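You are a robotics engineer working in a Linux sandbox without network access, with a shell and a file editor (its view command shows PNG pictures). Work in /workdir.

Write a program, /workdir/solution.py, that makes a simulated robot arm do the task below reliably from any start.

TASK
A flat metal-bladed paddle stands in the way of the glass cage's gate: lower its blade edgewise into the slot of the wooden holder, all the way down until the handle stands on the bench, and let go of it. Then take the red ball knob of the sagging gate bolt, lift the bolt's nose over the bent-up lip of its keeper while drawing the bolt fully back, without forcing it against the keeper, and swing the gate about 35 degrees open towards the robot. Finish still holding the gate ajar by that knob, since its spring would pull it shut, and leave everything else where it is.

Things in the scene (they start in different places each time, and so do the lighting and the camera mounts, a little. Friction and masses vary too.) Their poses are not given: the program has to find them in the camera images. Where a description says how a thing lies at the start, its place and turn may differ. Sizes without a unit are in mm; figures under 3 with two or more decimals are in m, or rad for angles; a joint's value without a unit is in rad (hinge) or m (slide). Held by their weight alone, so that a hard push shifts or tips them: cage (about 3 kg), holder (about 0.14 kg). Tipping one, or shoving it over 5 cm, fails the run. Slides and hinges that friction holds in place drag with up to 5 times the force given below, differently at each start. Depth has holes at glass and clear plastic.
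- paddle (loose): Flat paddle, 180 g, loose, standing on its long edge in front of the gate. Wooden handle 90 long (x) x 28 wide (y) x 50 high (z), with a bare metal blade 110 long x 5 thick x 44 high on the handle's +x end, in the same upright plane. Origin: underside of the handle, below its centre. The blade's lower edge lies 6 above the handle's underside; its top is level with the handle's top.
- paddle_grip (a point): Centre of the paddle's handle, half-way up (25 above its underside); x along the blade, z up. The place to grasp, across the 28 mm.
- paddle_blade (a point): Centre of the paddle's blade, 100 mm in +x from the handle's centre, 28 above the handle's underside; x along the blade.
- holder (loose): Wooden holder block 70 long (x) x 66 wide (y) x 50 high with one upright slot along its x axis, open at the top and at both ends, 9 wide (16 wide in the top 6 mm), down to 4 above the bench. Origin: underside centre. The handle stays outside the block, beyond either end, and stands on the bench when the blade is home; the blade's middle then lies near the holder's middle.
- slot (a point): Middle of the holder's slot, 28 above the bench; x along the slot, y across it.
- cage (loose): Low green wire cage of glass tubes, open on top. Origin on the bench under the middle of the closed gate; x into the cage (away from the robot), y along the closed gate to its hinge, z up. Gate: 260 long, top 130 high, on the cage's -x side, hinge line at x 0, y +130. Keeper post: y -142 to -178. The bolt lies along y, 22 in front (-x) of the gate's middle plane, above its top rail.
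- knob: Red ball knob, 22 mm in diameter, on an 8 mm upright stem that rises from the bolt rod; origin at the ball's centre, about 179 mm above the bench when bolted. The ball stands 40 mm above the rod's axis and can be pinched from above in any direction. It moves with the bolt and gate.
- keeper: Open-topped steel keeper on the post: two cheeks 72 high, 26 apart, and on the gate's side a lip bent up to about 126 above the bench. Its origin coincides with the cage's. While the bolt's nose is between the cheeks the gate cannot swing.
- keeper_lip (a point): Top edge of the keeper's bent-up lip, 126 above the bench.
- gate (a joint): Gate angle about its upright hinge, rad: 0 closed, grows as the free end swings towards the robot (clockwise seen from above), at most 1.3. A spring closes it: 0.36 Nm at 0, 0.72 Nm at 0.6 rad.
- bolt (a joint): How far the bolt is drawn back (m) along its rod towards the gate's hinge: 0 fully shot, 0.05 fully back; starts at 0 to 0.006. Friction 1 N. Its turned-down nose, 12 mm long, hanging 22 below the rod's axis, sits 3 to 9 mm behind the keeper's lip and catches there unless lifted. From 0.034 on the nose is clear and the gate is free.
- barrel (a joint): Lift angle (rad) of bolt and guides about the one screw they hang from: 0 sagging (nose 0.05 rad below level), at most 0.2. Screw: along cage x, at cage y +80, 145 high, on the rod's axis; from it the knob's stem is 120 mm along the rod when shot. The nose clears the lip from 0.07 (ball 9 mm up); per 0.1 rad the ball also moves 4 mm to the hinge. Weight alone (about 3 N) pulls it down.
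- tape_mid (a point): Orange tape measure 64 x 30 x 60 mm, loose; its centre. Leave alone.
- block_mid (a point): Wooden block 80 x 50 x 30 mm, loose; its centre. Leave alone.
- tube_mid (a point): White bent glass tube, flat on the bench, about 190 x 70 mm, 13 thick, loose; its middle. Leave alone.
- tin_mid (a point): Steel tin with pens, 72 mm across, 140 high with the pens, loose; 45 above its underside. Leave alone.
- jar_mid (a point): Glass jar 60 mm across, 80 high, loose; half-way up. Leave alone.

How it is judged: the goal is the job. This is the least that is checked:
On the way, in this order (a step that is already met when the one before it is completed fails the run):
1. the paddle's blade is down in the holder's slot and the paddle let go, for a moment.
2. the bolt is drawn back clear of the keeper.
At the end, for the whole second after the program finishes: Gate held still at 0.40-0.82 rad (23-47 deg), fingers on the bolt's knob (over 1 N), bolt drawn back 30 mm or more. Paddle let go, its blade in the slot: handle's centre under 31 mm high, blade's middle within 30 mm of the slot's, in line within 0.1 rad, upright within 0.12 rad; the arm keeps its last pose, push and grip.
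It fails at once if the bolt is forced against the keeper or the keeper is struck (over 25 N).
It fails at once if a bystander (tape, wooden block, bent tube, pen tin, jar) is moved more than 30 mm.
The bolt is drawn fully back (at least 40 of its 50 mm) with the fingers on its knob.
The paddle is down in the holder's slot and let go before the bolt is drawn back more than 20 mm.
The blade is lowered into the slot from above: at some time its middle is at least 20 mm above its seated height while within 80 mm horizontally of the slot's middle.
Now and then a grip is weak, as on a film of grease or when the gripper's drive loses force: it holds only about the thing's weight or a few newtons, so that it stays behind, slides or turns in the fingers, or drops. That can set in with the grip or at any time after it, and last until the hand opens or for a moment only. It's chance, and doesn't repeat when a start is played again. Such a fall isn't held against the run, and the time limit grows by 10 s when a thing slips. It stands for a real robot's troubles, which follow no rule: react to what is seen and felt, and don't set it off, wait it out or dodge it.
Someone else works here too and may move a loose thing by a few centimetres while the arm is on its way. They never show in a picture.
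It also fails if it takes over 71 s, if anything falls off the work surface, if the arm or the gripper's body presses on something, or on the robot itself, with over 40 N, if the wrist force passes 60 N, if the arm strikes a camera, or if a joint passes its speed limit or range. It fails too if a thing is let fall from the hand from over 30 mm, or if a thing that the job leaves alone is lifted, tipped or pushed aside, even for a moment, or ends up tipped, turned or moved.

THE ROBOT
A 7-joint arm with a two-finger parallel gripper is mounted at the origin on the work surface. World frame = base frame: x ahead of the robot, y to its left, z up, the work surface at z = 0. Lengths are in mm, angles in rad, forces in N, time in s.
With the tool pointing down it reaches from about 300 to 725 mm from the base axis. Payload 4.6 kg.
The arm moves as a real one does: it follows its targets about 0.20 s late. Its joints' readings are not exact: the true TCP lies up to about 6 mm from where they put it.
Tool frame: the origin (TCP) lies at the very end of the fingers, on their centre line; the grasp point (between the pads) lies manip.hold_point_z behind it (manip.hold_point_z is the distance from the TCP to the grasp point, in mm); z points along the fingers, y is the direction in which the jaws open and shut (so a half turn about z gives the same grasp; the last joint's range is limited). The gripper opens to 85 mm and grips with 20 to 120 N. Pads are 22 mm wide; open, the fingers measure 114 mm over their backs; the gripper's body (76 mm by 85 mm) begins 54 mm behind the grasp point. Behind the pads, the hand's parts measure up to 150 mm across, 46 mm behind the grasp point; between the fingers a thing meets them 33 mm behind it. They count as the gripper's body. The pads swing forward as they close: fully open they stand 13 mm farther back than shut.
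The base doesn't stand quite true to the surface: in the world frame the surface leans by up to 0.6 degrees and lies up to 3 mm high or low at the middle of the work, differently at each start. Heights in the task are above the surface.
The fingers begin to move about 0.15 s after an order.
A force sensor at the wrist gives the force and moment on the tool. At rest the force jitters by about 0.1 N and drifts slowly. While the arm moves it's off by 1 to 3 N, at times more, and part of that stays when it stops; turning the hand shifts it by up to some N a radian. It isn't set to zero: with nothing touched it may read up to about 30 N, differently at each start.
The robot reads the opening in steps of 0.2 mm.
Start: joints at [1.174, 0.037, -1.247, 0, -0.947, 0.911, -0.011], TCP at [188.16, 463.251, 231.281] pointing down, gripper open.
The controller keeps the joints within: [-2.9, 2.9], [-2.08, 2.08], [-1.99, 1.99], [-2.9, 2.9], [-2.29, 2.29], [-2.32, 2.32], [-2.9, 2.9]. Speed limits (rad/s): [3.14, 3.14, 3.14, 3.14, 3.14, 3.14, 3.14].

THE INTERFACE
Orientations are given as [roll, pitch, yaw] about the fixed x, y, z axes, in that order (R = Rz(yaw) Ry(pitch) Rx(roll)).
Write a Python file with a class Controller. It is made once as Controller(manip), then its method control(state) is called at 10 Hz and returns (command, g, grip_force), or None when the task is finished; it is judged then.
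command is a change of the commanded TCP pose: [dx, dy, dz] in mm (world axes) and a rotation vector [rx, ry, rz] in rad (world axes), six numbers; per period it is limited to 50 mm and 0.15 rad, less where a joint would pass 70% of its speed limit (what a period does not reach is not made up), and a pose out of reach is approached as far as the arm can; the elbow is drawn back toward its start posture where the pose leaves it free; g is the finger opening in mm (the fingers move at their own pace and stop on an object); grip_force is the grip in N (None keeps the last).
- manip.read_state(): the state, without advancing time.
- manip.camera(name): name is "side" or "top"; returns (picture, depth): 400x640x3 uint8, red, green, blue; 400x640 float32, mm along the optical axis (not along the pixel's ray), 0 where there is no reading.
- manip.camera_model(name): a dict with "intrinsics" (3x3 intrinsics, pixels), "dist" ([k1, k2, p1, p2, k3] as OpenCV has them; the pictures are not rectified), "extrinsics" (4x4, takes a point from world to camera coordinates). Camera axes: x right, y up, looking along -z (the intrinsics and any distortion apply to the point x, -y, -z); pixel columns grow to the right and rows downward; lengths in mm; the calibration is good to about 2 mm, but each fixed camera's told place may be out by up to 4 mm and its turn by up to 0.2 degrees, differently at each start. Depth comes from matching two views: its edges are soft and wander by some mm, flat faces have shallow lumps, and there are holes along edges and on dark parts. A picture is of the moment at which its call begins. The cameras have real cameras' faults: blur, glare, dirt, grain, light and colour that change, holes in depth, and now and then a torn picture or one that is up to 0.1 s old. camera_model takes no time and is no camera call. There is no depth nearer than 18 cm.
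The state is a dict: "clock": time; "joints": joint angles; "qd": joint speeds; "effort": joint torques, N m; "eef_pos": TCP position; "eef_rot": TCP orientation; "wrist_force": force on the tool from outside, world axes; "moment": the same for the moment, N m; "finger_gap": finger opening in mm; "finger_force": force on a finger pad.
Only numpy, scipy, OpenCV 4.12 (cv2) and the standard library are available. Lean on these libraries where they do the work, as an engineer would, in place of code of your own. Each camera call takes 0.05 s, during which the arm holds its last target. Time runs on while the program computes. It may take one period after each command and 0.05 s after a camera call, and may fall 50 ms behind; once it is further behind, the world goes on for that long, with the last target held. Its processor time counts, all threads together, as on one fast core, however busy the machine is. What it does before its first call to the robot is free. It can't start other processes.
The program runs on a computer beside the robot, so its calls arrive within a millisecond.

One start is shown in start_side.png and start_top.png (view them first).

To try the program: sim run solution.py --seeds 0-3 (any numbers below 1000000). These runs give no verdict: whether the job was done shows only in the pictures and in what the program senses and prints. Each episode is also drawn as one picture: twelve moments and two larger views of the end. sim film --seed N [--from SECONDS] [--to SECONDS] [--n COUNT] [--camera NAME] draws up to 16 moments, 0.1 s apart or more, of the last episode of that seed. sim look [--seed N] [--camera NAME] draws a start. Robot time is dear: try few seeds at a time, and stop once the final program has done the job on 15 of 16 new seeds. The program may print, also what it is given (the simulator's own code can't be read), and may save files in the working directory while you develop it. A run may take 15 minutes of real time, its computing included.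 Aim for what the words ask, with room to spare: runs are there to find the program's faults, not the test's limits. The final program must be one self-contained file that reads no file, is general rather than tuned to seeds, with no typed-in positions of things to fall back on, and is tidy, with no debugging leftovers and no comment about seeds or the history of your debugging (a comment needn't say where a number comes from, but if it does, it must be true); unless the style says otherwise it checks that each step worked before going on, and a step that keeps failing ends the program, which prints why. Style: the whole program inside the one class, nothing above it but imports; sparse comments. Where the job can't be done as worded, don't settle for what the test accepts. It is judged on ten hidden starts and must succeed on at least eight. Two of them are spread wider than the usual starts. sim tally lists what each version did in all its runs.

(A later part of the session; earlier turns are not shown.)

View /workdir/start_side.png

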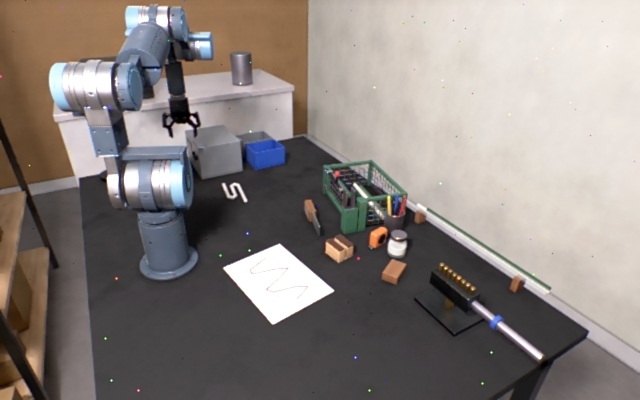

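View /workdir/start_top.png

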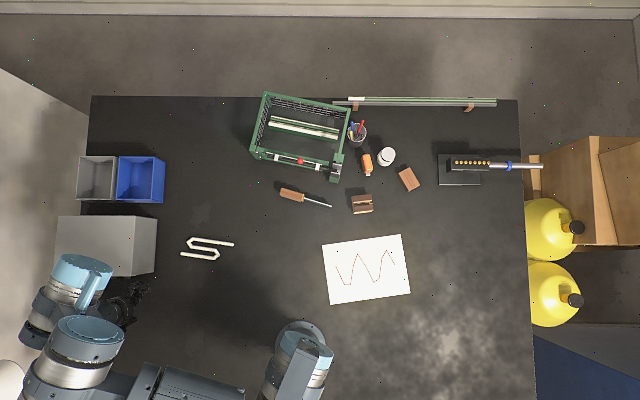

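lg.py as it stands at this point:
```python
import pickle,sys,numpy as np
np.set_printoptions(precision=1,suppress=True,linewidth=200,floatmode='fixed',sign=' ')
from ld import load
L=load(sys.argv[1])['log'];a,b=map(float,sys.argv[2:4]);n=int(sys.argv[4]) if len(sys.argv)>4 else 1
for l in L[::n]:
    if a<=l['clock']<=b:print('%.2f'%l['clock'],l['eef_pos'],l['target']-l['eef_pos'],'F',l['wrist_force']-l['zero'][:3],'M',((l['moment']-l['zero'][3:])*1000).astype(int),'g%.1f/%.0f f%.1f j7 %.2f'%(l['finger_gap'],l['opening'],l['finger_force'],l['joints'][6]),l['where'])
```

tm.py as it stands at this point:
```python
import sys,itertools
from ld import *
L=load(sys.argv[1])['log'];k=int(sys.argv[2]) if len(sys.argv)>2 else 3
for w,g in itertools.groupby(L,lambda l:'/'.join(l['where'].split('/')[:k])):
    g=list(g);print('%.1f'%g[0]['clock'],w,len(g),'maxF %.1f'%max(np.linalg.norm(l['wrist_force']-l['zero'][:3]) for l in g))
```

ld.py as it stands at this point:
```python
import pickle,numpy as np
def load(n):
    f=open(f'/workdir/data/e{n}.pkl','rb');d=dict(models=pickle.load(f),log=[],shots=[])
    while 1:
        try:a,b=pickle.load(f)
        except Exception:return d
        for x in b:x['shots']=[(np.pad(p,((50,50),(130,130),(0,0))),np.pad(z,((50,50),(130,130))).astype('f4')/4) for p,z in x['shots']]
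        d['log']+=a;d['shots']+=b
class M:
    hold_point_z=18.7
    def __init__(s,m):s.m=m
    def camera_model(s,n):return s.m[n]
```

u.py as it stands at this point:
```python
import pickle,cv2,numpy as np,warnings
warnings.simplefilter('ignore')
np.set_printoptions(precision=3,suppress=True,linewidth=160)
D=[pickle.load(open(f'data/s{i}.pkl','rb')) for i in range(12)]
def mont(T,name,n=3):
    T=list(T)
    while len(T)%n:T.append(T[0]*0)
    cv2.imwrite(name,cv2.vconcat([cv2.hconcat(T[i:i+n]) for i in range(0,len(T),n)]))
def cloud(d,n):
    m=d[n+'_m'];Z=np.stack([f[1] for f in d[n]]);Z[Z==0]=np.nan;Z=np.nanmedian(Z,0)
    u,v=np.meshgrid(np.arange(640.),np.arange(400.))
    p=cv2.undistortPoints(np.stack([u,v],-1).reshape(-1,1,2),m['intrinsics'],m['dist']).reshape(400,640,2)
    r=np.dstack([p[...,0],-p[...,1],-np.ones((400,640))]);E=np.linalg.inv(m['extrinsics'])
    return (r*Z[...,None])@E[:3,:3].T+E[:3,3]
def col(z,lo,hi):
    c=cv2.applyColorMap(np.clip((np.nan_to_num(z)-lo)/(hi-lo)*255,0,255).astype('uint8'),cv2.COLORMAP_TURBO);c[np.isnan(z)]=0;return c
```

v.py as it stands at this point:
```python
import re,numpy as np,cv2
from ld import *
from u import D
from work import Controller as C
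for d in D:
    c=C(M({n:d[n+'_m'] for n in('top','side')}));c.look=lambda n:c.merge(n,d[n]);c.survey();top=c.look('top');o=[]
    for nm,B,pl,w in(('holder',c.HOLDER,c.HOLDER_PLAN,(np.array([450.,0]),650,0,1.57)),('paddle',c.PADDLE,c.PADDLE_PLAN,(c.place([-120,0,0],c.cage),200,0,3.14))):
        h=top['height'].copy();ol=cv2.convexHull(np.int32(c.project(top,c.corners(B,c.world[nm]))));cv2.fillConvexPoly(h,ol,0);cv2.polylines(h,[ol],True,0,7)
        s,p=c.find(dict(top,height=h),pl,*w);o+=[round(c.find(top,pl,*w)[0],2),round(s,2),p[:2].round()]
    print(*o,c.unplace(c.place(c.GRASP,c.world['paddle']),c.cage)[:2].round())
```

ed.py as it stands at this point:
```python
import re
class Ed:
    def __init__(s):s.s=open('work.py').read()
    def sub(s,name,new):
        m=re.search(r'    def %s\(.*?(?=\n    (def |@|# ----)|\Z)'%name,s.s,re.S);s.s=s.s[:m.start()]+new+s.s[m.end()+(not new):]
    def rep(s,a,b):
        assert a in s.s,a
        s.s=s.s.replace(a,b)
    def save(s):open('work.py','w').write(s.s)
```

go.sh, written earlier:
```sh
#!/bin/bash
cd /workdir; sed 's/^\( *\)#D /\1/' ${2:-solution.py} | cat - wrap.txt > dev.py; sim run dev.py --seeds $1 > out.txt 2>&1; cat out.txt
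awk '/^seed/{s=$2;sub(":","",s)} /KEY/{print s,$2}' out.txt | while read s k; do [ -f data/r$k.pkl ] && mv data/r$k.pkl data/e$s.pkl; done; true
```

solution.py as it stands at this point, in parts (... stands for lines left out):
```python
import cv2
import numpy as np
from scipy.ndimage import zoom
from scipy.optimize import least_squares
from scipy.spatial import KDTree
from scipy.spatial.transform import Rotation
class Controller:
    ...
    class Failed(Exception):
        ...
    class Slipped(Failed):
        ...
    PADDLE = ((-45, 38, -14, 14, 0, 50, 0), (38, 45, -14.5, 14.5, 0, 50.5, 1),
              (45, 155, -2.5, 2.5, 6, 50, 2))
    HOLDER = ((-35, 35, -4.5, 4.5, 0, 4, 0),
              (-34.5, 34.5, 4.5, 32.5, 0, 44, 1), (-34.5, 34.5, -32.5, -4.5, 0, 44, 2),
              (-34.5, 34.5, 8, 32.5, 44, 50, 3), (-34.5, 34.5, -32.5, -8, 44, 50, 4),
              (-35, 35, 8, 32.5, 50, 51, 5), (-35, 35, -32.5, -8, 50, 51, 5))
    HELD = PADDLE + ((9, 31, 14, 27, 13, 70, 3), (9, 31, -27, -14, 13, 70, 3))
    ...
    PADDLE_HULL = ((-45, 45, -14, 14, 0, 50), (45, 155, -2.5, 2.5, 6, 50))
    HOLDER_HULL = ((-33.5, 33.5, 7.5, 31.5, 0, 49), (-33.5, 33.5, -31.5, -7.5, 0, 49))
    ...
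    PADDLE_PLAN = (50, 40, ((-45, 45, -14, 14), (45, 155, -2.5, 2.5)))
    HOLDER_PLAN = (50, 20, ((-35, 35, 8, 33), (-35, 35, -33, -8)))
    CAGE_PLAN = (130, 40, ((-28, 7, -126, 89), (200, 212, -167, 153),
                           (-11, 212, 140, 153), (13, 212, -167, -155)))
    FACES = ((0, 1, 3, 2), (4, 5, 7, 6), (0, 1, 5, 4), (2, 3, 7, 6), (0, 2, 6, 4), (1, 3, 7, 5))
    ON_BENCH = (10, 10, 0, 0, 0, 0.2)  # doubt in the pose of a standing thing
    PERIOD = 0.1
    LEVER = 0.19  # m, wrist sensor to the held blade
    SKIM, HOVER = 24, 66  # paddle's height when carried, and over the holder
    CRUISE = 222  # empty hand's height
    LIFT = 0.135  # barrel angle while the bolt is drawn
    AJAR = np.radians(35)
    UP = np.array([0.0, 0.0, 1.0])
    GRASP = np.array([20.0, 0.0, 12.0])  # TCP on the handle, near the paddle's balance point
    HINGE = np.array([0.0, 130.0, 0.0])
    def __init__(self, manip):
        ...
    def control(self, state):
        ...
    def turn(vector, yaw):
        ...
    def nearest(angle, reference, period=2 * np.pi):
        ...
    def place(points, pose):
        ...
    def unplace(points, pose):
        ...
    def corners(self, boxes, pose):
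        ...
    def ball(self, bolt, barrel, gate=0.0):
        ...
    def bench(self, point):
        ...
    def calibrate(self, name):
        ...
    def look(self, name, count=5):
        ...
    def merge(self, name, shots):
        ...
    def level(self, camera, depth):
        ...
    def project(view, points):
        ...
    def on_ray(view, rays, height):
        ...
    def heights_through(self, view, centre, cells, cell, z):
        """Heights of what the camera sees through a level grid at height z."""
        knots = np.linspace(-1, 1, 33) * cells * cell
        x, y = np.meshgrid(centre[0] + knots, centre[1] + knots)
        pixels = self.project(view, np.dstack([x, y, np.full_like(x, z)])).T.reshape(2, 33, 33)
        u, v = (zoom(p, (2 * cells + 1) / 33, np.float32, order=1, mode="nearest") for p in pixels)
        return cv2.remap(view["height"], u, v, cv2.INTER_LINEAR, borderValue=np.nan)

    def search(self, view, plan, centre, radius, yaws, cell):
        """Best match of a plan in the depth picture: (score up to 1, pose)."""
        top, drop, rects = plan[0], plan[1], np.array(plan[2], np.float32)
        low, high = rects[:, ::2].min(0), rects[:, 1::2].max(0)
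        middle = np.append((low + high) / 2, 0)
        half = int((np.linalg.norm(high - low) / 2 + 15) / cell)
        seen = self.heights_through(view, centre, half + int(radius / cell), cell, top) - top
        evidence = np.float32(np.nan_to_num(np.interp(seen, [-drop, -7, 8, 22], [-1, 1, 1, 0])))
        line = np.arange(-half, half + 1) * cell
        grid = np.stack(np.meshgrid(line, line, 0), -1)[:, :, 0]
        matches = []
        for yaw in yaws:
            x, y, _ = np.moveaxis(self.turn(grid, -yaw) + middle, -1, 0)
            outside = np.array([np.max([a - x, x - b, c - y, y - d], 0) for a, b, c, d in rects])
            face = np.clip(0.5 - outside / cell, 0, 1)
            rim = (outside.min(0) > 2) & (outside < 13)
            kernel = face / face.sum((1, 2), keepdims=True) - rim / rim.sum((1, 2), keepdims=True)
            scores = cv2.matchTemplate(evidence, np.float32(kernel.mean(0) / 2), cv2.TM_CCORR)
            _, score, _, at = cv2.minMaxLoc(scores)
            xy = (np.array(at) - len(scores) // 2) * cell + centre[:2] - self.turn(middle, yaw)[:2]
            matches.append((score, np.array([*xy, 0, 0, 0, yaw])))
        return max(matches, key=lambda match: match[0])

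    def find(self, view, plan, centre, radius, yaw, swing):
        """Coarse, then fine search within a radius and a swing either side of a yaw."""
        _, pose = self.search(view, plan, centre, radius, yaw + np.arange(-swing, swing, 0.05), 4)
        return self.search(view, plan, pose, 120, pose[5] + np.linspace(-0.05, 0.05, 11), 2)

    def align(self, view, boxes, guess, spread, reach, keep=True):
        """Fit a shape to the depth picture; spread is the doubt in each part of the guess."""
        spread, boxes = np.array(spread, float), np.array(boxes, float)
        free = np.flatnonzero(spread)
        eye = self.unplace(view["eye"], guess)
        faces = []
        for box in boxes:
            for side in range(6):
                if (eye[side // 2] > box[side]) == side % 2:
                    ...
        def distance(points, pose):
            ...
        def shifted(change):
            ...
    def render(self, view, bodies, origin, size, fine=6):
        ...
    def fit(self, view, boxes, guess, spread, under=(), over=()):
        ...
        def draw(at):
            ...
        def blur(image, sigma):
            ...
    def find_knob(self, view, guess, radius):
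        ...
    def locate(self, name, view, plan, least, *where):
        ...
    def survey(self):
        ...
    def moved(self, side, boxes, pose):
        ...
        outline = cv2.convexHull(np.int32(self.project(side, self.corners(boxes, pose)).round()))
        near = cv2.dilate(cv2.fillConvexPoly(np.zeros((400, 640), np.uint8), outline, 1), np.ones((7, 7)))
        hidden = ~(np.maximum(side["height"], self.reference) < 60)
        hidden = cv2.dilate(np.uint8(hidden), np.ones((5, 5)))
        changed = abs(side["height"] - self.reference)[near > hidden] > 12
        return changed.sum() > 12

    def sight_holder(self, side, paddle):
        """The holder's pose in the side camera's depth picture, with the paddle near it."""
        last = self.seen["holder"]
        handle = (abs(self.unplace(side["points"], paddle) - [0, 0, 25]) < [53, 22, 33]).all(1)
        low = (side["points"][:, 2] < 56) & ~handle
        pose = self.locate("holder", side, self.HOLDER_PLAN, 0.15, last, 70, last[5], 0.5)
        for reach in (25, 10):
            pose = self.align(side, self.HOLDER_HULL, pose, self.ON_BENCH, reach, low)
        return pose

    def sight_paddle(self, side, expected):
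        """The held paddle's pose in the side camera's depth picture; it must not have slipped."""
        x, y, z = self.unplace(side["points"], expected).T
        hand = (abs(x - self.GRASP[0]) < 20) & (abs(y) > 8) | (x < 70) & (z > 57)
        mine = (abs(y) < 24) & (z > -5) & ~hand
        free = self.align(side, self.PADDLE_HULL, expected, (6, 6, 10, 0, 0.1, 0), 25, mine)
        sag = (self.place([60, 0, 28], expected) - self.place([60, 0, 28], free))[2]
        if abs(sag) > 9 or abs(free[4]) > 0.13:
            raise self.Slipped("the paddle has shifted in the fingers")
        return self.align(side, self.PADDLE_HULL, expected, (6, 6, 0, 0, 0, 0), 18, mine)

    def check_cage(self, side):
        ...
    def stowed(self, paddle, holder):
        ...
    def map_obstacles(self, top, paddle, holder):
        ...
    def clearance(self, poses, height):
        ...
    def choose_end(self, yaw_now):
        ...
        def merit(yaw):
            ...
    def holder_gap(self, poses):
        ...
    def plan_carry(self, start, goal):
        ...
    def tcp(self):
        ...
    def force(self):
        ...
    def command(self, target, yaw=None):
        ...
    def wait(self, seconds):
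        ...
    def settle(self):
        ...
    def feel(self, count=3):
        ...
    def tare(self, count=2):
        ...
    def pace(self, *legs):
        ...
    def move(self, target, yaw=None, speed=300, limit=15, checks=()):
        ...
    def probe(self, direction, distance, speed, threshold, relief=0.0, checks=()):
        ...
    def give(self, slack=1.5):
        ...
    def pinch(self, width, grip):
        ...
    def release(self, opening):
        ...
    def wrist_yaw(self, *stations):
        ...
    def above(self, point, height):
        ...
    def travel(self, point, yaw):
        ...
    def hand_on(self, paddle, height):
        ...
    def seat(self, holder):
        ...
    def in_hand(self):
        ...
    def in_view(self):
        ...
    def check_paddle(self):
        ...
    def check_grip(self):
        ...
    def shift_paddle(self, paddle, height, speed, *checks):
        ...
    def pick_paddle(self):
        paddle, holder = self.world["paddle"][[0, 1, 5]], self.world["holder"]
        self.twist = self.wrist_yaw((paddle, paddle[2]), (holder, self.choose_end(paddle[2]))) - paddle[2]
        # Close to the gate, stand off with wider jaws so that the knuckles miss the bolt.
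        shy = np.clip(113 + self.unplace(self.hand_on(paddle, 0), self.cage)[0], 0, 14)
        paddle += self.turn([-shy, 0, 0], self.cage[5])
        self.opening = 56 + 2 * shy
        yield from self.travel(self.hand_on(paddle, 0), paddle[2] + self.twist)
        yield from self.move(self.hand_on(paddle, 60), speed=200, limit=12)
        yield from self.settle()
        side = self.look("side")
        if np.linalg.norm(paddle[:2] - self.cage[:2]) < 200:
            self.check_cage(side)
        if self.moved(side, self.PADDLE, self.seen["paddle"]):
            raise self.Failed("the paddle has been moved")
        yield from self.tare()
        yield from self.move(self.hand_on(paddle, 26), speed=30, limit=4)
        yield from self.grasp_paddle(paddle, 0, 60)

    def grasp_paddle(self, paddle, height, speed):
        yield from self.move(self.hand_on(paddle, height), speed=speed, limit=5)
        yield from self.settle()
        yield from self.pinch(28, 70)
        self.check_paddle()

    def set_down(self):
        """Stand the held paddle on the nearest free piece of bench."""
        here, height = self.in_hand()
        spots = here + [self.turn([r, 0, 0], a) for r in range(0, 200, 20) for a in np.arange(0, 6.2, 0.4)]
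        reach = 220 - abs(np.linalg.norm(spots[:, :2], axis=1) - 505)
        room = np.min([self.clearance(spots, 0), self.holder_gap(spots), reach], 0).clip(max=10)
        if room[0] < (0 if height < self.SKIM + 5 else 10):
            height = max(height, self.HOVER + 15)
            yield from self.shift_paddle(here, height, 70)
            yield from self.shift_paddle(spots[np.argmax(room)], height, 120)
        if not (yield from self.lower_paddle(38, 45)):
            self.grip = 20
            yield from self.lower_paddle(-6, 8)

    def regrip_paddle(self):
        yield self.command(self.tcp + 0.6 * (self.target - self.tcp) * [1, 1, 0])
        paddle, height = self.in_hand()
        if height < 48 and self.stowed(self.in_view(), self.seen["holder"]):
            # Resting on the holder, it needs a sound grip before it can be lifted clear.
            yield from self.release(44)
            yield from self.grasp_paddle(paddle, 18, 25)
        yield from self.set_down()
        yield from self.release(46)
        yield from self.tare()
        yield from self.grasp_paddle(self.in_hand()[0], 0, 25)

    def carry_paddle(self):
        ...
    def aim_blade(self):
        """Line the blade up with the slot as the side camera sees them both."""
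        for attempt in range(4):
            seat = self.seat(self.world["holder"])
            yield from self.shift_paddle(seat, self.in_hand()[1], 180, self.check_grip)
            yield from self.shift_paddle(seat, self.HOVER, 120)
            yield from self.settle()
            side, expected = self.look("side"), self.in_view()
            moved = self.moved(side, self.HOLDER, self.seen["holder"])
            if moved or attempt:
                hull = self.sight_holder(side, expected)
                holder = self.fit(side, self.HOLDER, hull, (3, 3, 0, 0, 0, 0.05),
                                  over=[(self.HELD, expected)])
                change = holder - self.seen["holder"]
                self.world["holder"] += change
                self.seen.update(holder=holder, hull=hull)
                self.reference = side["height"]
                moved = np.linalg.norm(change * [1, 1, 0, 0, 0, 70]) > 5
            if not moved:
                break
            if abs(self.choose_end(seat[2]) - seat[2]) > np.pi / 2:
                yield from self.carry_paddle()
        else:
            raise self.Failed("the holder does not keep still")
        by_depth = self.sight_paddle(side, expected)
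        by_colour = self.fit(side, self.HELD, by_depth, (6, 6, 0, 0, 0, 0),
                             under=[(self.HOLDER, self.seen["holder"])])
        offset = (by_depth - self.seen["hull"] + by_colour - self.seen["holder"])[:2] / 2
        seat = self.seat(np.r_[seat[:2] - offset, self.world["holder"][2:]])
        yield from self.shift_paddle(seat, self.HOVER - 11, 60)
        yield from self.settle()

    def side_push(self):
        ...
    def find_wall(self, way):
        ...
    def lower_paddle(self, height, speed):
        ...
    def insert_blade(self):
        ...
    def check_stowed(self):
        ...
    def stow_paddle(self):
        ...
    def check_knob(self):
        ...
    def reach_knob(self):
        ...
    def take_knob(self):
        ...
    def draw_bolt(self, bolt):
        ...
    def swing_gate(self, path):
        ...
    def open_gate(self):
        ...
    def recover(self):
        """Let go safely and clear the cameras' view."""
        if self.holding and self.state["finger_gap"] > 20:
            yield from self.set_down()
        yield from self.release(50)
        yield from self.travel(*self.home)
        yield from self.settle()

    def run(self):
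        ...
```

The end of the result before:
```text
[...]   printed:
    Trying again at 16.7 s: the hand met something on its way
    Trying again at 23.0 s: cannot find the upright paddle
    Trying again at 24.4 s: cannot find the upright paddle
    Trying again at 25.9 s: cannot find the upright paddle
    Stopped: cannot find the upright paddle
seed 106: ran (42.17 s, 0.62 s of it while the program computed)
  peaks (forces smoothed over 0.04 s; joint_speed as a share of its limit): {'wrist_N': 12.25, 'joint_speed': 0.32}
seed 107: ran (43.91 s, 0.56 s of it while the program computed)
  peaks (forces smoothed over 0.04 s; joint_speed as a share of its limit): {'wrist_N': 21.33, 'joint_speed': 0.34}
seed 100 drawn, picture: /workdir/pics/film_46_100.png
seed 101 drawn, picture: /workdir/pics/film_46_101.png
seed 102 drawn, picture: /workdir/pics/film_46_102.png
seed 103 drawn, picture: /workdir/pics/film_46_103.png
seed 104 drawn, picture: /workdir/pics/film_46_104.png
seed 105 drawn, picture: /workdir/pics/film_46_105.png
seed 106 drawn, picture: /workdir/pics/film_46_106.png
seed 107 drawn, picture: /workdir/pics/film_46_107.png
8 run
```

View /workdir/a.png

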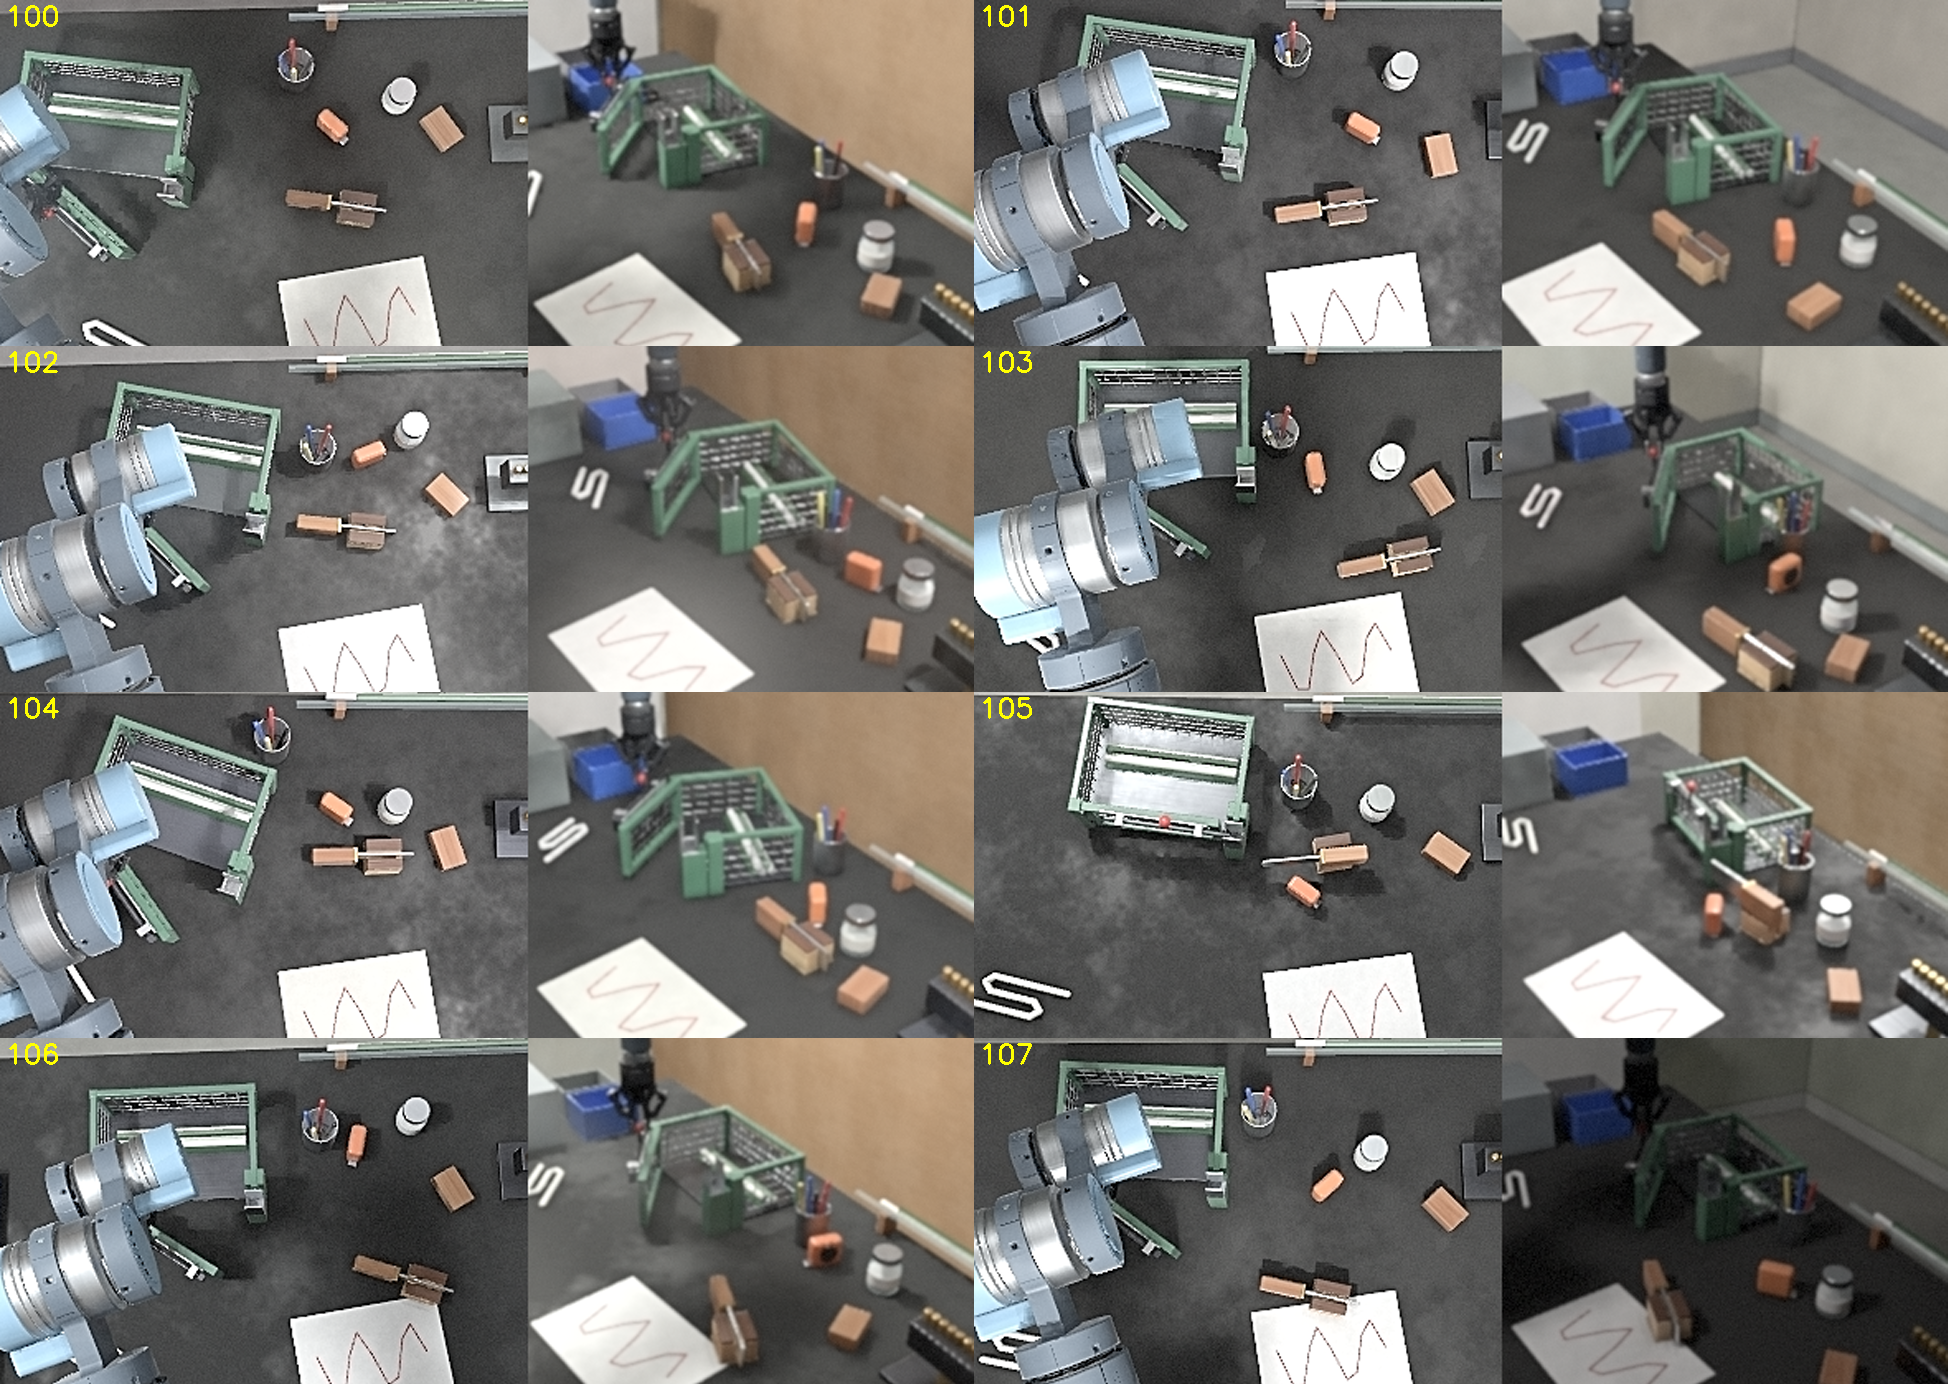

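```bash
cd /workdir; echo 'FAULTS={}' > faults.txt; ./go.sh 105; python3 lg.py 105 10.5 20 2 | cut -c1-160; sim film --seed 105 --from 11 --to 19 --n 12 --camera side
```

```text
seed 105: stopped at 71.00 s: out of time (71.0 s, 2.0 s of it while the program computed)
  peaks (forces smoothed over 0.04 s; joint_speed as a share of its limit): {'wrist_N': 59.42, 'joint_speed': 0.34}; upsets: ['holder was moved 29 mm at 11.7 s']
  printed:
    KEY 549647
     locate cage 0.66; locate holder 0.82; locate paddle 0.82;[531.992  97.975  -1.59 ] [ 591.991 -225.6     -1.399] [-4.368 -6.446  0.026] survey 5.5 [658.425 124.741  -0.031]
     stowed [-230.281  -21.092   -0.2  ]
     room -12; room 13; knob [ 0.268 -0.205  0.   ]; changed 0 596; room -12; room 13; carry 66 [ 348.9  100.    -1.6  527.7 -412.6   -4.5]
     sag 0.2 -0.011; changed 225 619; locate holder 0.29; follow [-56.703  85.313  -0.251] [ 8.489 -5.203  0.007]
     room -3; room -4; changed 0 479; locate holder 0.35; follow [ 18.903 -29.524  -1.123] [-4.006 -5.599  0.024]
     room -2; room -1; changed 0 201; locate holder 0.54; follow [ 61.866 -36.017  -0.234] [ 1.497 -4.262  0.011]
     room -1; room -6; room -1; room -6; carry 165 [ 459.5 -209.4   -5.9  698.8  -95.    -3. ]
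     sag -0.7 0.076; changed 0 616; locate holder 0.51; follow [-1.413 -2.945  0.009] [ 2.293 -2.152 -0.021]
     sag 0.8 0.043; miss [-2.827 -5.161] [-2.154 -2.821]
     BLOCKED 43.9518571068732 [ 0.015 -0.957 11.475]
     wall None [ 0.007 -0.001  0.001]
     BLOCKED 43.90849961759146 [-0.637  0.009 13.079]
     wall -3.504327338573202 [ 0.236  0.003 -0.079]
     BLOCKED 44.1918912881125 [-1.047 -0.135  6.588]
     wall None [-0.008 -0.006  0.008]
     BLOCKED 44.01129651064318 [-0.761  2.401 11.87 ]
    Trying again at 40.7 s: the blade does not enter the slot
     locate cage 0.63; locate holder 0.5; locate upright paddle 0.82;[ 622.934 -290.018   -2.975] [ 612.019 -206.433   -2.953] [-0.095 -3.691  0.006] survey 4.4 [658.528 125.658  -0.041]
     stowed [107.99   83.772  -0.022]
     room -4; room -4; changed 0 996;Trying again at 61.4 s: the hand met something on its way
     locate cage 0.63; locate holder 0.5; locate upright paddle 0.8;[ 622.801 -290.02    -2.975] [ 611.988 -205.918   -2.954] [ 0.031 -3.629  0.   ] survey 5.6 [658.425 124.741  -0.031]
     stowed [107.813  84.761  -0.017]
     room -4; room -5;
seed 105 drawn, picture: /workdir/pics/film_47_105.png
1 run
10.52 [ 354.4   64.5   80.2] [ 14.7 -39.7  -0.1] F [-0.6  0.6 -0.8] M [ 17  10  18] g27.2/0 f68.5 j7 -1.29 stow_paddle/carry_paddle/shift_paddle/move
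10.72 [ 364.1   38.2   79.9] [ 16.6 -45.0   0.1] F [-0.4  1.3 -2.5] M [-54 -78  75] g27.2/0 f68.5 j7 -1.20 stow_paddle/carry_paddle/shift_paddle/move
10.92 [ 375.5    7.6   79.9] [ 16.9 -45.8   0.1] F [ 0.2 -0.7 -2.4] M [-129 -129  124] g27.2/0 f68.5 j7 -1.09 stow_paddle/carry_paddle/shift_paddle/move
11.12 [387.2 -23.8  79.8] [ 16.9 -46.0   0.1] F [-0.0  0.8 -2.8] M [-195 -167  181] g27.2/0 f68.5 j7 -0.98 stow_paddle/carry_paddle/shift_paddle/move
11.32 [398.9 -55.2  79.7] [ 17.0 -46.1   0.1] F [ 1.0  0.4 -1.7] M [-283 -191  254] g27.2/0 f68.5 j7 -0.86 stow_paddle/carry_paddle/shift_paddle/move
11.52 [410.5 -86.7  79.7] [ 17.0 -46.1   0.0] F [ 1.0  0.9 -2.2] M [-370 -211  309] g27.2/0 f68.5 j7 -0.73 stow_paddle/carry_paddle/shift_paddle/move
11.72 [ 422.2 -118.2   79.6] [ 17.0 -46.1   0.0] F [ 0.5  0.0 -2.0] M [-436 -188  357] g27.2/0 f68.5 j7 -0.60 stow_paddle/carry_paddle/shift_paddle/move
11.92 [ 433.9 -149.7   79.5] [ 17.0 -46.2  -0.0] F [ 1.8 -0.8 -1.3] M [-532 -164  422] g27.2/0 f68.5 j7 -0.46 stow_paddle/carry_paddle/shift_paddle/move
12.12 [ 445.6 -181.3   79.4] [ 17.0 -46.2  -0.0] F [ 1.3  0.1 -2.1] M [-590 -135  457] g27.2/0 f68.5 j7 -0.32 stow_paddle/carry_paddle/shift_paddle/move
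12.32 [ 457.3 -212.8   79.3] [ 17.0 -46.2  -0.0] F [ 0.9 -0.7 -1.8] M [-658  -76  475] g27.2/0 f68.5 j7 -0.17 stow_paddle/carry_paddle/shift_paddle/move
12.52 [ 469.0 -244.3   79.3] [ 17.0 -46.2  -0.0] F [ 0.8 -1.0 -2.6] M [-707  -23  496] g27.2/0 f68.5 j7 -0.02 stow_paddle/carry_paddle/shift_paddle/move
12.72 [ 480.7 -275.9   79.2] [ 17.0 -46.2  -0.0] F [ 0.1 -1.1 -1.7] M [-755   61  506] g27.2/0 f68.5 j7 0.13 stow_paddle/carry_paddle/shift_paddle/move
12.92 [ 492.5 -307.4   79.1] [ 17.0 -46.1  -0.1] F [ 1.2 -1.9 -1.0] M [-781  128  507] g27.2/0 f68.5 j7 0.29 stow_paddle/carry_paddle/shift_paddle/move
13.12 [ 504.2 -339.0   79.0] [ 15.5 -42.1  -0.0] F [-0.2 -2.2 -2.0] M [-794  214  466] g27.2/0 f68.5 j7 0.46 stow_paddle/carry_paddle/shift_paddle/move
13.32 [ 515.1 -368.6   78.8] [  9.0 -24.4   0.1] F [ 1.4 -2.6 -2.5] M [-825  287  427] g27.2/0 f68.5 j7 0.61 stow_paddle/carry_paddle/shift_paddle/move
13.52 [ 521.5 -386.7   78.5] [ 2.6 -6.2  0.4] F [ 0.8 -2.5 -1.4] M [-819  325  420] g27.2/0 f68.5 j7 0.70 stow_paddle/carry_paddle/settle
13.72 [ 523.6 -391.7   78.9] [ 0.5 -1.2  0.1] F [ 0.4 -1.7 -1.8] M [-773  351  424] g27.2/0 f68.5 j7 0.73 stow_paddle/carry_paddle/settle
14.07 [ 524.2 -392.6   79.1] [11.4 12.0 -0.3] F [-0.3 -1.8 -1.8] M [-781  368  414] g27.2/0 f68.5 j7 0.74 stow_paddle/aim_blade/shift_paddle/move
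14.27 [ 530.7 -386.0   79.1] [27.9 29.9 -0.4] F [-0.3 -2.3 -1.7] M [-792  394  409] g27.2/0 f68.5 j7 0.75 stow_paddle/aim_blade/shift_paddle/move
14.47 [ 549.7 -366.0   79.0] [32.0 34.5 -0.4] F [ 0.5 -2.4 -1.8] M [-775  365  418] g27.2/0 f68.5 j7 0.79 stow_paddle/aim_blade/shift_paddle/move
14.67 [ 572.3 -341.9   78.9] [28.7 31.0 -0.4] F [-0.3 -2.3 -1.0] M [-762  356  417] g27.2/0 f68.5 j7 0.84 stow_paddle/aim_blade/shift_paddle/move
14.87 [ 593.1 -319.5   78.8] [11.6 12.7 -0.3] F [ 1.0 -2.1 -2.1] M [-731  314  405] g27.2/0 f68.5 j7 0.88 stow_paddle/aim_blade/shift_paddle/move
15.07 [ 602.9 -308.9   78.8] [ 1.9  2.0 -0.2] F [ 0.3 -2.0 -2.1] M [-740  332  431] g27.2/0 f68.5 j7 0.91 stow_paddle/aim_blade/settle
15.27 [ 604.5 -307.2   78.8] [-3.3  4.4 -0.2] F [ 0.5 -1.8 -1.7] M [-763  353  419] g27.2/0 f68.5 j7 0.91 stow_paddle/aim_blade/shift_paddle/move
15.78 [ 603.5 -305.0   79.0] [-20.7  22.2  -0.3] F [ 0.6 -2.9 -1.6] M [-801  313  407] g27.2/0 f68.5 j7 0.92 stow_paddle/aim_blade/shift_paddle/move
15.97 [ 591.0 -291.1   79.1] [-30.0  32.4  -0.2] F [ 0.3 -1.8 -2.6] M [-776  364  415] g27.2/0 f68.5 j7 0.97 stow_paddle/aim_blade/shift_paddle/move
16.18 [ 571.0 -269.0   79.6] [-32.0  34.3  -0.6] F [ 0.7 -1.5 -2.0] M [-747  404  394] g27.2/0 f68.5 j7 1.05 stow_paddle/aim_blade/shift_paddle/move
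16.38 [ 549.5 -245.3   79.8] [-21.5  22.6  -0.8] F [-0.7 -1.2 -3.4] M [-713  449  376] g27.2/0 f68.5 j7 1.14 stow_paddle/aim_blade/shift_paddle/move
16.57 [ 533.8 -228.2   79.8] [-5.7  5.5 -0.7] F [-0.2 -0.7 -2.3] M [-683  480  374] g27.2/0 f68.5 j7 1.21 stow_paddle/aim_blade/settle
16.77 [ 529.2 -223.5   79.4] [-1.1  0.8 -0.4] F [ 0.3 -1.5 -1.7] M [-728  470  366] g27.2/0 f68.5 j7 1.23 stow_paddle/aim_blade/settle
17.29 [ 528.2 -222.5   79.3] [-3.2  1.1 -0.2] F [ 0.4 -2.0 -2.0] M [-726  452  362] g27.2/0 f68.5 j7 1.23 stow_paddle/aim_blade/shift_paddle/move
17.49 [ 526.3 -221.7   79.3] [-8.7  3.3 -0.1] F [ 0.2 -1.6 -1.4] M [-721  464  350] g27.2/0 f68.5 j7 1.27 stow_paddle/aim_blade/shift_paddle/move
17.69 [ 520.9 -219.3   79.4] [-11.6   4.4  -0.1] F [ 0.4 -2.5 -2.3] M [-680  505  313] g27.2/0 f68.5 j7 1.40 stow_paddle/aim_blade/shift_paddle/move
17.89 [ 513.1 -216.0   79.5] [-12.1   4.5  -0.2] F [ 0.6 -2.3 -1.7] M [-623  569  265] g27.2/0 f68.5 j7 1.57 stow_paddle/aim_blade/shift_paddle/move
18.09 [ 505.0 -212.5   79.5] [-12.3   4.4  -0.2] F [ 0.2 -2.1 -2.0] M [-537  592  217] g27.2/0 f68.5 j7 1.76 stow_paddle/aim_blade/shift_paddle/move
18.29 [ 496.7 -208.9   79.6] [-12.4   4.3  -0.2] F [-0.9 -2.5 -2.5] M [-482  639  151] g27.2/0 f68.5 j7 1.94 stow_paddle/aim_blade/shift_paddle/move
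18.49 [ 488.5 -205.3   79.7] [-9.4  2.9 -0.2] F [-0.7 -1.8 -1.6] M [-408  640   85] g27.2/0 f68.5 j7 2.13 stow_paddle/aim_blade/shift_paddle/move
18.69 [ 482.0 -202.6   79.7] [-3.9  0.6 -0.3] F [-1.3 -1.1 -2.0] M [-344  662   53] g27.2/0 f68.5 j7 2.27 stow_paddle/aim_blade/shift_paddle/move
18.89 [ 479.1 -201.5   79.8] [-1.0 -0.5 -0.3] F [-0.9 -1.3 -1.6] M [-316  644   31] g27.2/0 f68.5 j7 2.34 stow_paddle/aim_blade/settle
19.46 [ 478.3 -201.8   79.8] [-0.1 -0.2 11.1] F [-0.8 -1.5 -2.0] M [-297  642   17] g27.2/0 f68.5 j7 2.35 stow_paddle/aim_blade/carry_paddle/shift_paddle/move
19.66 [ 477.9 -201.6   85.7] [ 0.2 -0.4 20.4] F [-1.3 -1.4 -2.7] M [-310  639   34] g27.2/0 f68.5 j7 2.35 stow_paddle/aim_blade/carry_paddle/shift_paddle/move
19.86 [ 478.3 -201.8   99.9] [-0.2 -0.2 21.4] F [-1.5 -1.1 -2.6] M [-312  648   30] g27.2/0 f68.5 j7 2.35 stow_paddle/aim_blade/carry_paddle/shift_paddle/move
picture: /workdir/pics/part_1_105.png
```

```bash
cd /workdir; python3 tm.py 105 4| awk '$NF>22'; cat > v.py <<'E'
import cv2,numpy as np
from ld import *
from work import Controller as C
from u import col,mont
T=[]
d=load(105);c=C(M(d['models']))
for i,s in enumerate(d['shots'][:5]):
    v=c.merge(s['name'],s['shots'])
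    if i!=2:
      u,w=c.project(v,[590,-220,40])[0].astype(int);r=55;sl=np.s_[w-r:w+r,u-r:u+r]
      im=v['pictures'].mean(0)[sl][...,::-1];im=cv2.resize((im*255/np.percentile(im,99.5)).clip(0,255).astype('uint8'),(440,440),interpolation=cv2.INTER_CUBIC)
      T+=[im,cv2.resize(col(v['height'][sl],0,160),(440,440),interpolation=0)]
mont(T,'a.png',4)
E
python3 v.py
```

View /workdir/a.png

```text
61.0 stow_paddle/pick_paddle/grasp_paddle/move 4 maxF 39.7
61.4 recover/release/wait 5 maxF 61.6
61.9 recover/travel/move 11 maxF 34.6
```

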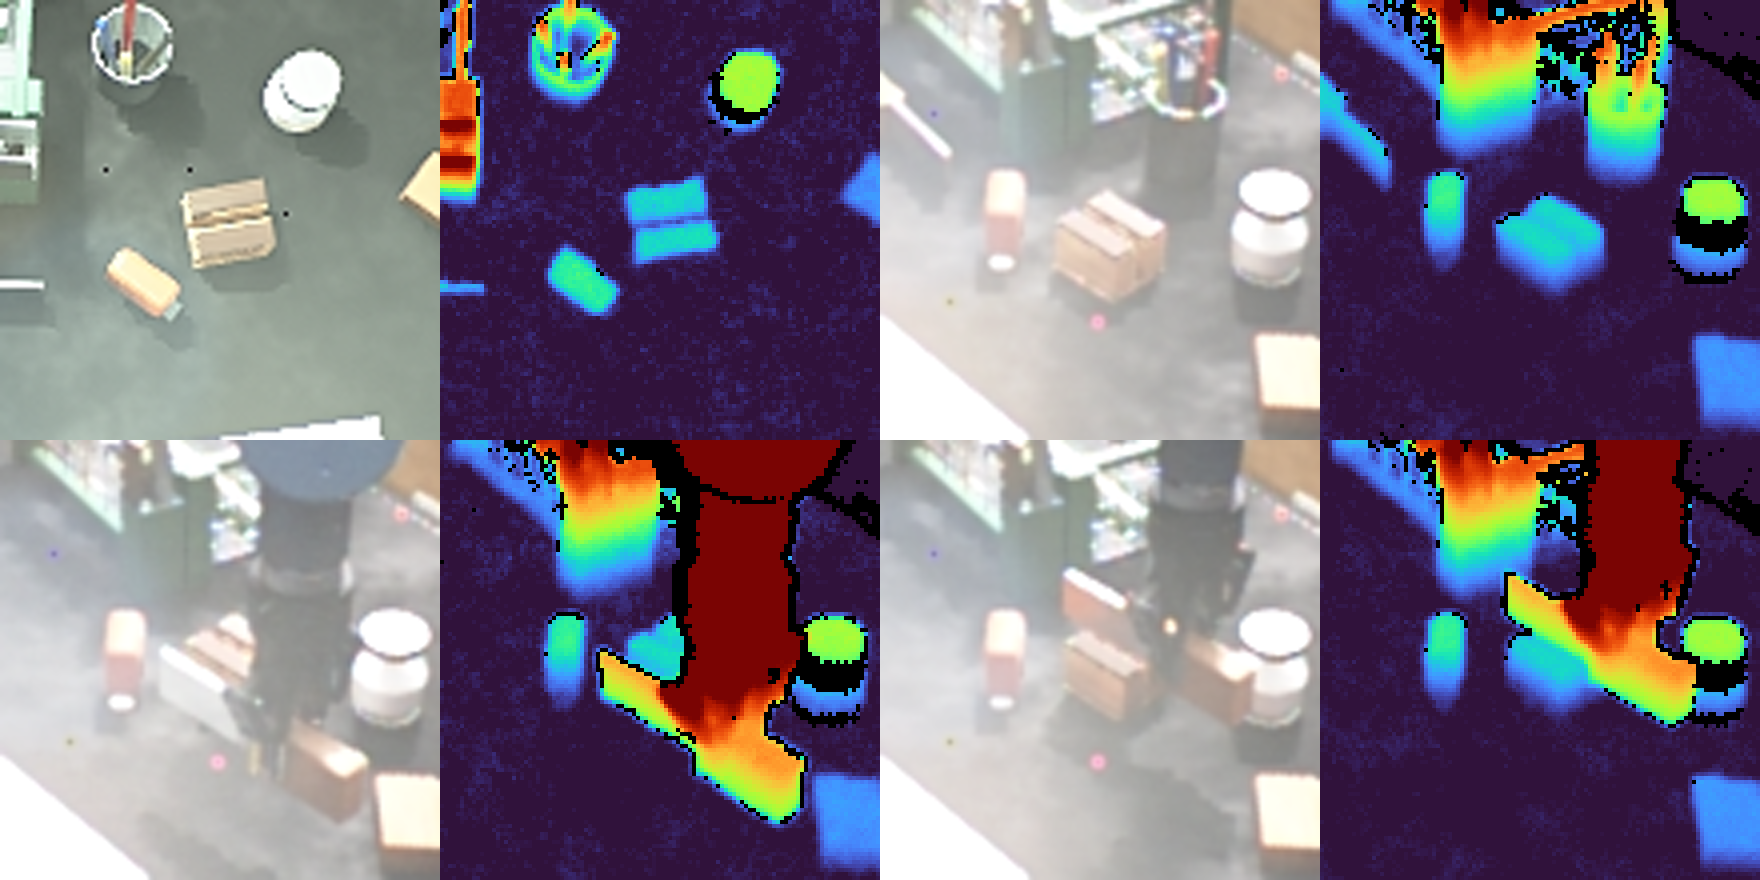

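```bash
cd /workdir; python3 - <<'E'
from ed import Ed
e=Ed()
e.sub('find','''    def find(self, view, plan, centre, radius, yaw, swing):
        """Coarse, then fine search within a radius and a swing either side of a yaw."""
        corners = np.reshape(plan[2], (-1, 2, 2))
        middle = np.append((corners.min((0, 2)) + corners.max((0, 2))) / 2, 0)
        yaws = yaw + np.arange(-swing, swing, 0.05)
        _, centre, yaw = self.search(view, plan, middle, centre, radius, yaws, 4)
        score, centre, yaw = self.search(view, plan, middle, centre, 12, yaw + np.arange(-5, 6) / 100, 2)
        return score, np.array([*(centre - self.turn(middle, yaw)[:2]), 0, 0, 0, yaw])
''')
e.rep('''def search(self, view, plan, centre, radius, yaws, cell):
        """Best match of a plan in the depth picture: (score up to 1, pose)."""''','''def search(self, view, plan, middle, centre, radius, yaws, cell):
        """Best match of a plan in the depth picture: score up to 1, place of its middle, yaw."""''')
e.rep('''        low, high = rects[:, ::2].min(0), rects[:, 1::2].max(0)
        middle = np.append((low + high) / 2, 0)
        half = int((np.linalg.norm(high - low) / 2 + 15) / cell)
''','''        half = int((np.linalg.norm(rects[:, 1::2].max(0) - middle[:2]) + 15) / cell)
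''')
e.rep('''            xy = (np.array(at) - len(scores) // 2) * cell + centre[:2] - self.turn(middle, yaw)[:2]
            matches.append((score, np.array([*xy, 0, 0, 0, yaw])))
''','''            matches.append((score, (np.array(at) - len(scores) // 2) * cell + centre[:2], yaw))
''')
e.sub('sight_holder','''    def sight_holder(self, side, paddle):
        """The holder's pose in the side camera's depth picture, with the paddle near it."""
        known = KDTree(self.obstacles[:, :2] + (self.seen["holder"] - self.world["holder"])[:2])

        def other(points):
            handle = (abs(self.unplace(points, paddle) - [0, 0, 25]) < [53, 22, 33]).all(1)
            return handle | (known.query(points[:, :2], distance_upper_bound=8)[0] < 8)

        last, height = self.seen["holder"], side["height"].copy()
        level = (height > 25) & (height < 75)
        height[level] *= ~other(self.on_ray(side, side["rays"][level], height[level, None]))
        pose = self.locate("holder", dict(side, height=height), self.HOLDER_PLAN, 0.2, last, 64, last[5], 0.4)
        keep = (side["points"][:, 2] < 56) & ~other(side["points"])
        for reach in (25, 10):
            pose = self.align(side, self.HOLDER_HULL, pose, self.ON_BENCH, reach, keep)
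        return pose
''')
e.sub('aim_blade','''    def follow_holder(self, side):
        """Take the holder's pose afresh from a side view; returns whether it differs much."""
        held = self.in_view()
        hull = self.sight_holder(side, held)
        holder = self.fit(side, self.HOLDER, hull, (3, 3, 0, 0, 0, 0.05), over=[(self.HELD, held)])
        change = holder - self.seen["holder"]
        #D print(' follow', change[[0, 1, 5]], (hull - holder)[[0, 1, 5]])
        self.world["holder"] += change
        self.seen.update(holder=holder, hull=hull)
        self.reference = side["height"]
        return np.linalg.norm(change * [1, 1, 0, 0, 0, 70]) > 5

    def hover(self):
        """Hang the blade over the holder, wherever that now is; returns the side view."""
        for attempt in range(4):
            seat = self.seat(self.world["holder"])
            yield from self.shift_paddle(seat, self.in_hand()[1], 180, self.check_grip)
            yield from self.shift_paddle(seat, self.HOVER, 120)
            yield from self.settle()
            side = self.look("side")
            hand_in_front = self.unplace(side["eye"], self.in_view())[0] < 100
            if not self.moved(side, self.HOLDER, self.seen["holder"]) and (hand_in_front or not attempt):
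                return side
            if hand_in_front:
                yield from self.shift_paddle(seat, 185, 150, self.check_grip)
                yield from self.settle()
                self.follow_holder(self.look("side"))
            elif not self.follow_holder(side):
                return side
            if abs(self.choose_end(seat[2]) - seat[2]) > np.pi / 2:
                yield from self.carry_paddle()
        raise self.Failed("the holder does not keep still")

    def aim_blade(self):
        """Line the blade up with the slot as the side camera sees them both."""
        side = yield from self.hover()
        by_depth = self.sight_paddle(side, self.in_view())
        by_colour = self.fit(side, self.HELD, by_depth, (6, 6, 0, 0, 0, 0),
                             under=[(self.HOLDER, self.seen["holder"])])
        offset = (by_depth - self.seen["hull"] + by_colour - self.seen["holder"])[:2] / 2
        #D print(' miss', *[self.turn(b[:3], self.twist - self.yaw)[:2] + [100, 0] for b in (by_depth - self.seen['hull'], by_colour - self.seen['holder'])])
        seat = self.seat(np.r_[self.in_hand()[0][:2] - offset, self.world["holder"][2:]])
        yield from self.shift_paddle(seat, self.HOVER - 11, 60)
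        yield from self.settle()
''')
e.rep('''        shy = np.clip(113 + self.unplace(self.hand_on(paddle, 0), self.cage)[0], 0, 14)
''','''        x, y, _ = self.unplace(self.hand_on(paddle, 0), self.cage)
        by_gate = x > -200 and abs(y) < 190
        shy = np.clip(113 + x, 0, 14) * by_gate
''')
e.rep("if np.linalg.norm(paddle[:2] - self.cage[:2]) < 200:","if by_gate:")
e.rep('''        yield from self.move(self.hand_on(paddle, 26), speed=30, limit=4)
        yield from self.grasp_paddle(paddle, 0, 60)''','''        yield from self.grasp_paddle(paddle, 0)''')
e.rep("grasp_paddle(self, paddle, height, speed)","grasp_paddle(self, paddle, height)");e.rep("speed=speed, limit=5)","speed=28, limit=4)");e.rep("paddle, 18, 25)","paddle, 18)");e.rep("[0], 0, 25)","[0], 0)")
e.rep("lower_paddle(38, 45)","lower_paddle(38, 28)")
e.rep("        yield from self.release(50)\n","        yield from self.release(max(self.opening, 46))\n")
e.save()
E
cat > faults.txt <<'E'
FAULTS={571252:('flip',)}
E
./go.sh 9,13,105
```

```text
seed 9: ran (47.83 s, 0.68 s of it while the program computed)
  peaks (forces smoothed over 0.04 s; joint_speed as a share of its limit): {'wrist_N': 23.3, 'joint_speed': 0.47}; upsets: ['holder was moved 22 mm at 11.2 s']
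  printed:
    KEY 571252
     locate cage 0.58; locate holder 0.85; locate paddle 0.84;[514.002 140.479  -0.931] [ 404.918 -377.494    1.211] [-8.092  2.182  0.03 ] survey 4.9 [630.513 160.691   0.399]
     stowed [467.557  -8.961   0.994]
     room 50; room 50; knob [0.398 0.532 0.   ]; changed 0 935; room 50; room 50; carry 24 [ 508.6  139.7   -0.9  273.6 -436.6    1.2]
     sag 1.0 -0.024; changed 164 233; locate holder 0.79; follow [-18.608 -11.409  -0.005] [-2.691 -1.058 -0.009]
     room 50; room 50; changed 0 235; sag -0.1 -0.014; miss [ 2.433 -6.949] [-2.227 -2.701]
     landed True 1.1 [-0.086  3.069  8.657] 24.5667
     locate holder 0.51; handle 280 proud 0; stowed [2.446 4.233 0.015]
     knob [0.729 0.761 0.   ]; touch [-4.384 -0.623  0.006 -2.163 -1.296]
     raised [ 1.801 -0.373 -6.008]
     drawn 52.24076290051813 [ -0.981 -10.103  -1.861]
     ajar [ 5.485 -1.726  2.124] 18.908 49.72137093544006
seed 13: ran (42.82 s, 0.92 s of it while the program computed)
  peaks (forces smoothed over 0.04 s; joint_speed as a share of its limit): {'wrist_N': 23.06, 'joint_speed': 0.38}; upsets: ['holder was moved 32 mm at 9.6 s']
  printed:
    KEY 603682
     locate cage 0.6; locate holder 0.84; locate paddle 0.72;[517.209 144.539  -2.012] [ 590.446 -202.082   -1.314] [-3.459  1.8   -0.008] survey 5.0 [649.893  99.841  -0.141]
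     stowed [-275.815  -49.048   -0.69 ]
     room 15; room -7; knob [-0.08  -0.524  0.   ]; changed 0 321; room 15; room -7; carry 24 [ 514.2  143.9   -2.   467.2 -129.7   -1.3]
     sag 1.2 0.027; changed 264 500; locate holder 0.56; follow [-17.87  -28.662   0.013] [ 1.731 -0.154 -0.022]
     room 47; room 24; changed 0 603; locate holder 0.54; follow [ 0.145  0.154 -0.004] [ 1.461 -0.095 -0.019]
     sag 1.6 0.039; miss [0.832 0.556] [1.363 2.444]
     landed True 0.7 [-1.834 -2.709  7.741] 20.5583
     locate holder 0.47; handle 113 proud 0; stowed [ 3.332 -4.646 -0.004]
     knob [-0.045 -0.503  0.   ]; touch [-5.15   0.543 -0.032 -3.556 -0.786]
     raised [ 0.788 -0.649 -6.166]
     drawn 51.36576051903348 [ -1.721 -11.552  -0.901]
     ajar [ 4.743 -4.     2.336] 18.745 49.903655648231506
seed 105: ran (52.99 s, 0.74 s of it while the program computed)
  peaks (forces smoothed over 0.04 s; joint_speed as a share of its limit): {'wrist_N': 17.93, 'joint_speed': 0.34}; upsets: ['holder was moved 29 mm at 12.2 s']
  printed:
    KEY 549647
     locate cage 0.63; locate holder 0.81; locate paddle 0.82;[531.966  97.967  -1.59 ] [ 591.974 -225.606   -1.399] [-4.51  -6.514  0.03 ] survey 3.3 [658.362 126.746  -0.041]
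     stowed [-230.467  -20.735   -0.201]
     room -12; room 12; knob [0.41  0.452 0.   ]; changed 0 633; room -12; room 12; carry 66 [ 348.9  101.9   -1.6  527.8 -412.7   -4.5]
     sag -2.7 -0.05; changed 246 657; locate holder 0.56; follow [23.385 19.468  0.005] [-0.828 -2.922 -0.063]
     room -13; room -8; changed 0 629; sag 4.6 0.041; miss [ 5.222 -4.784] [ 4.439 -1.846]
     BLOCKED 36.97101900269272 [0.064 0.488 0.097]
     wall 7.1015300712549445 [-0.101 -0.009 -0.055]
     landed True 0.4 [-4.095  2.199 11.65 ] 29.6333
     locate holder 0.49; handle 145 proud 0; stowed [-0.471 -2.055  0.042]
     knob [-1.186  2.731  0.   ]; touch [-4.484 -0.114 -0.016 -4.232 -4.884]
     raised [ 1.245 -1.603 -5.06 ]
     drawn 50.62240647179543 [ -2.229 -11.387  -1.128]
     ajar [ 5.047 -4.887  2.374] 18.908 49.8339968919754
seed 9 drawn, picture: /workdir/pics/film_50_9.png
seed 13 drawn, picture: /workdir/pics/film_50_13.png
seed 105 drawn, picture: /workdir/pics/film_50_105.png
3 run
```

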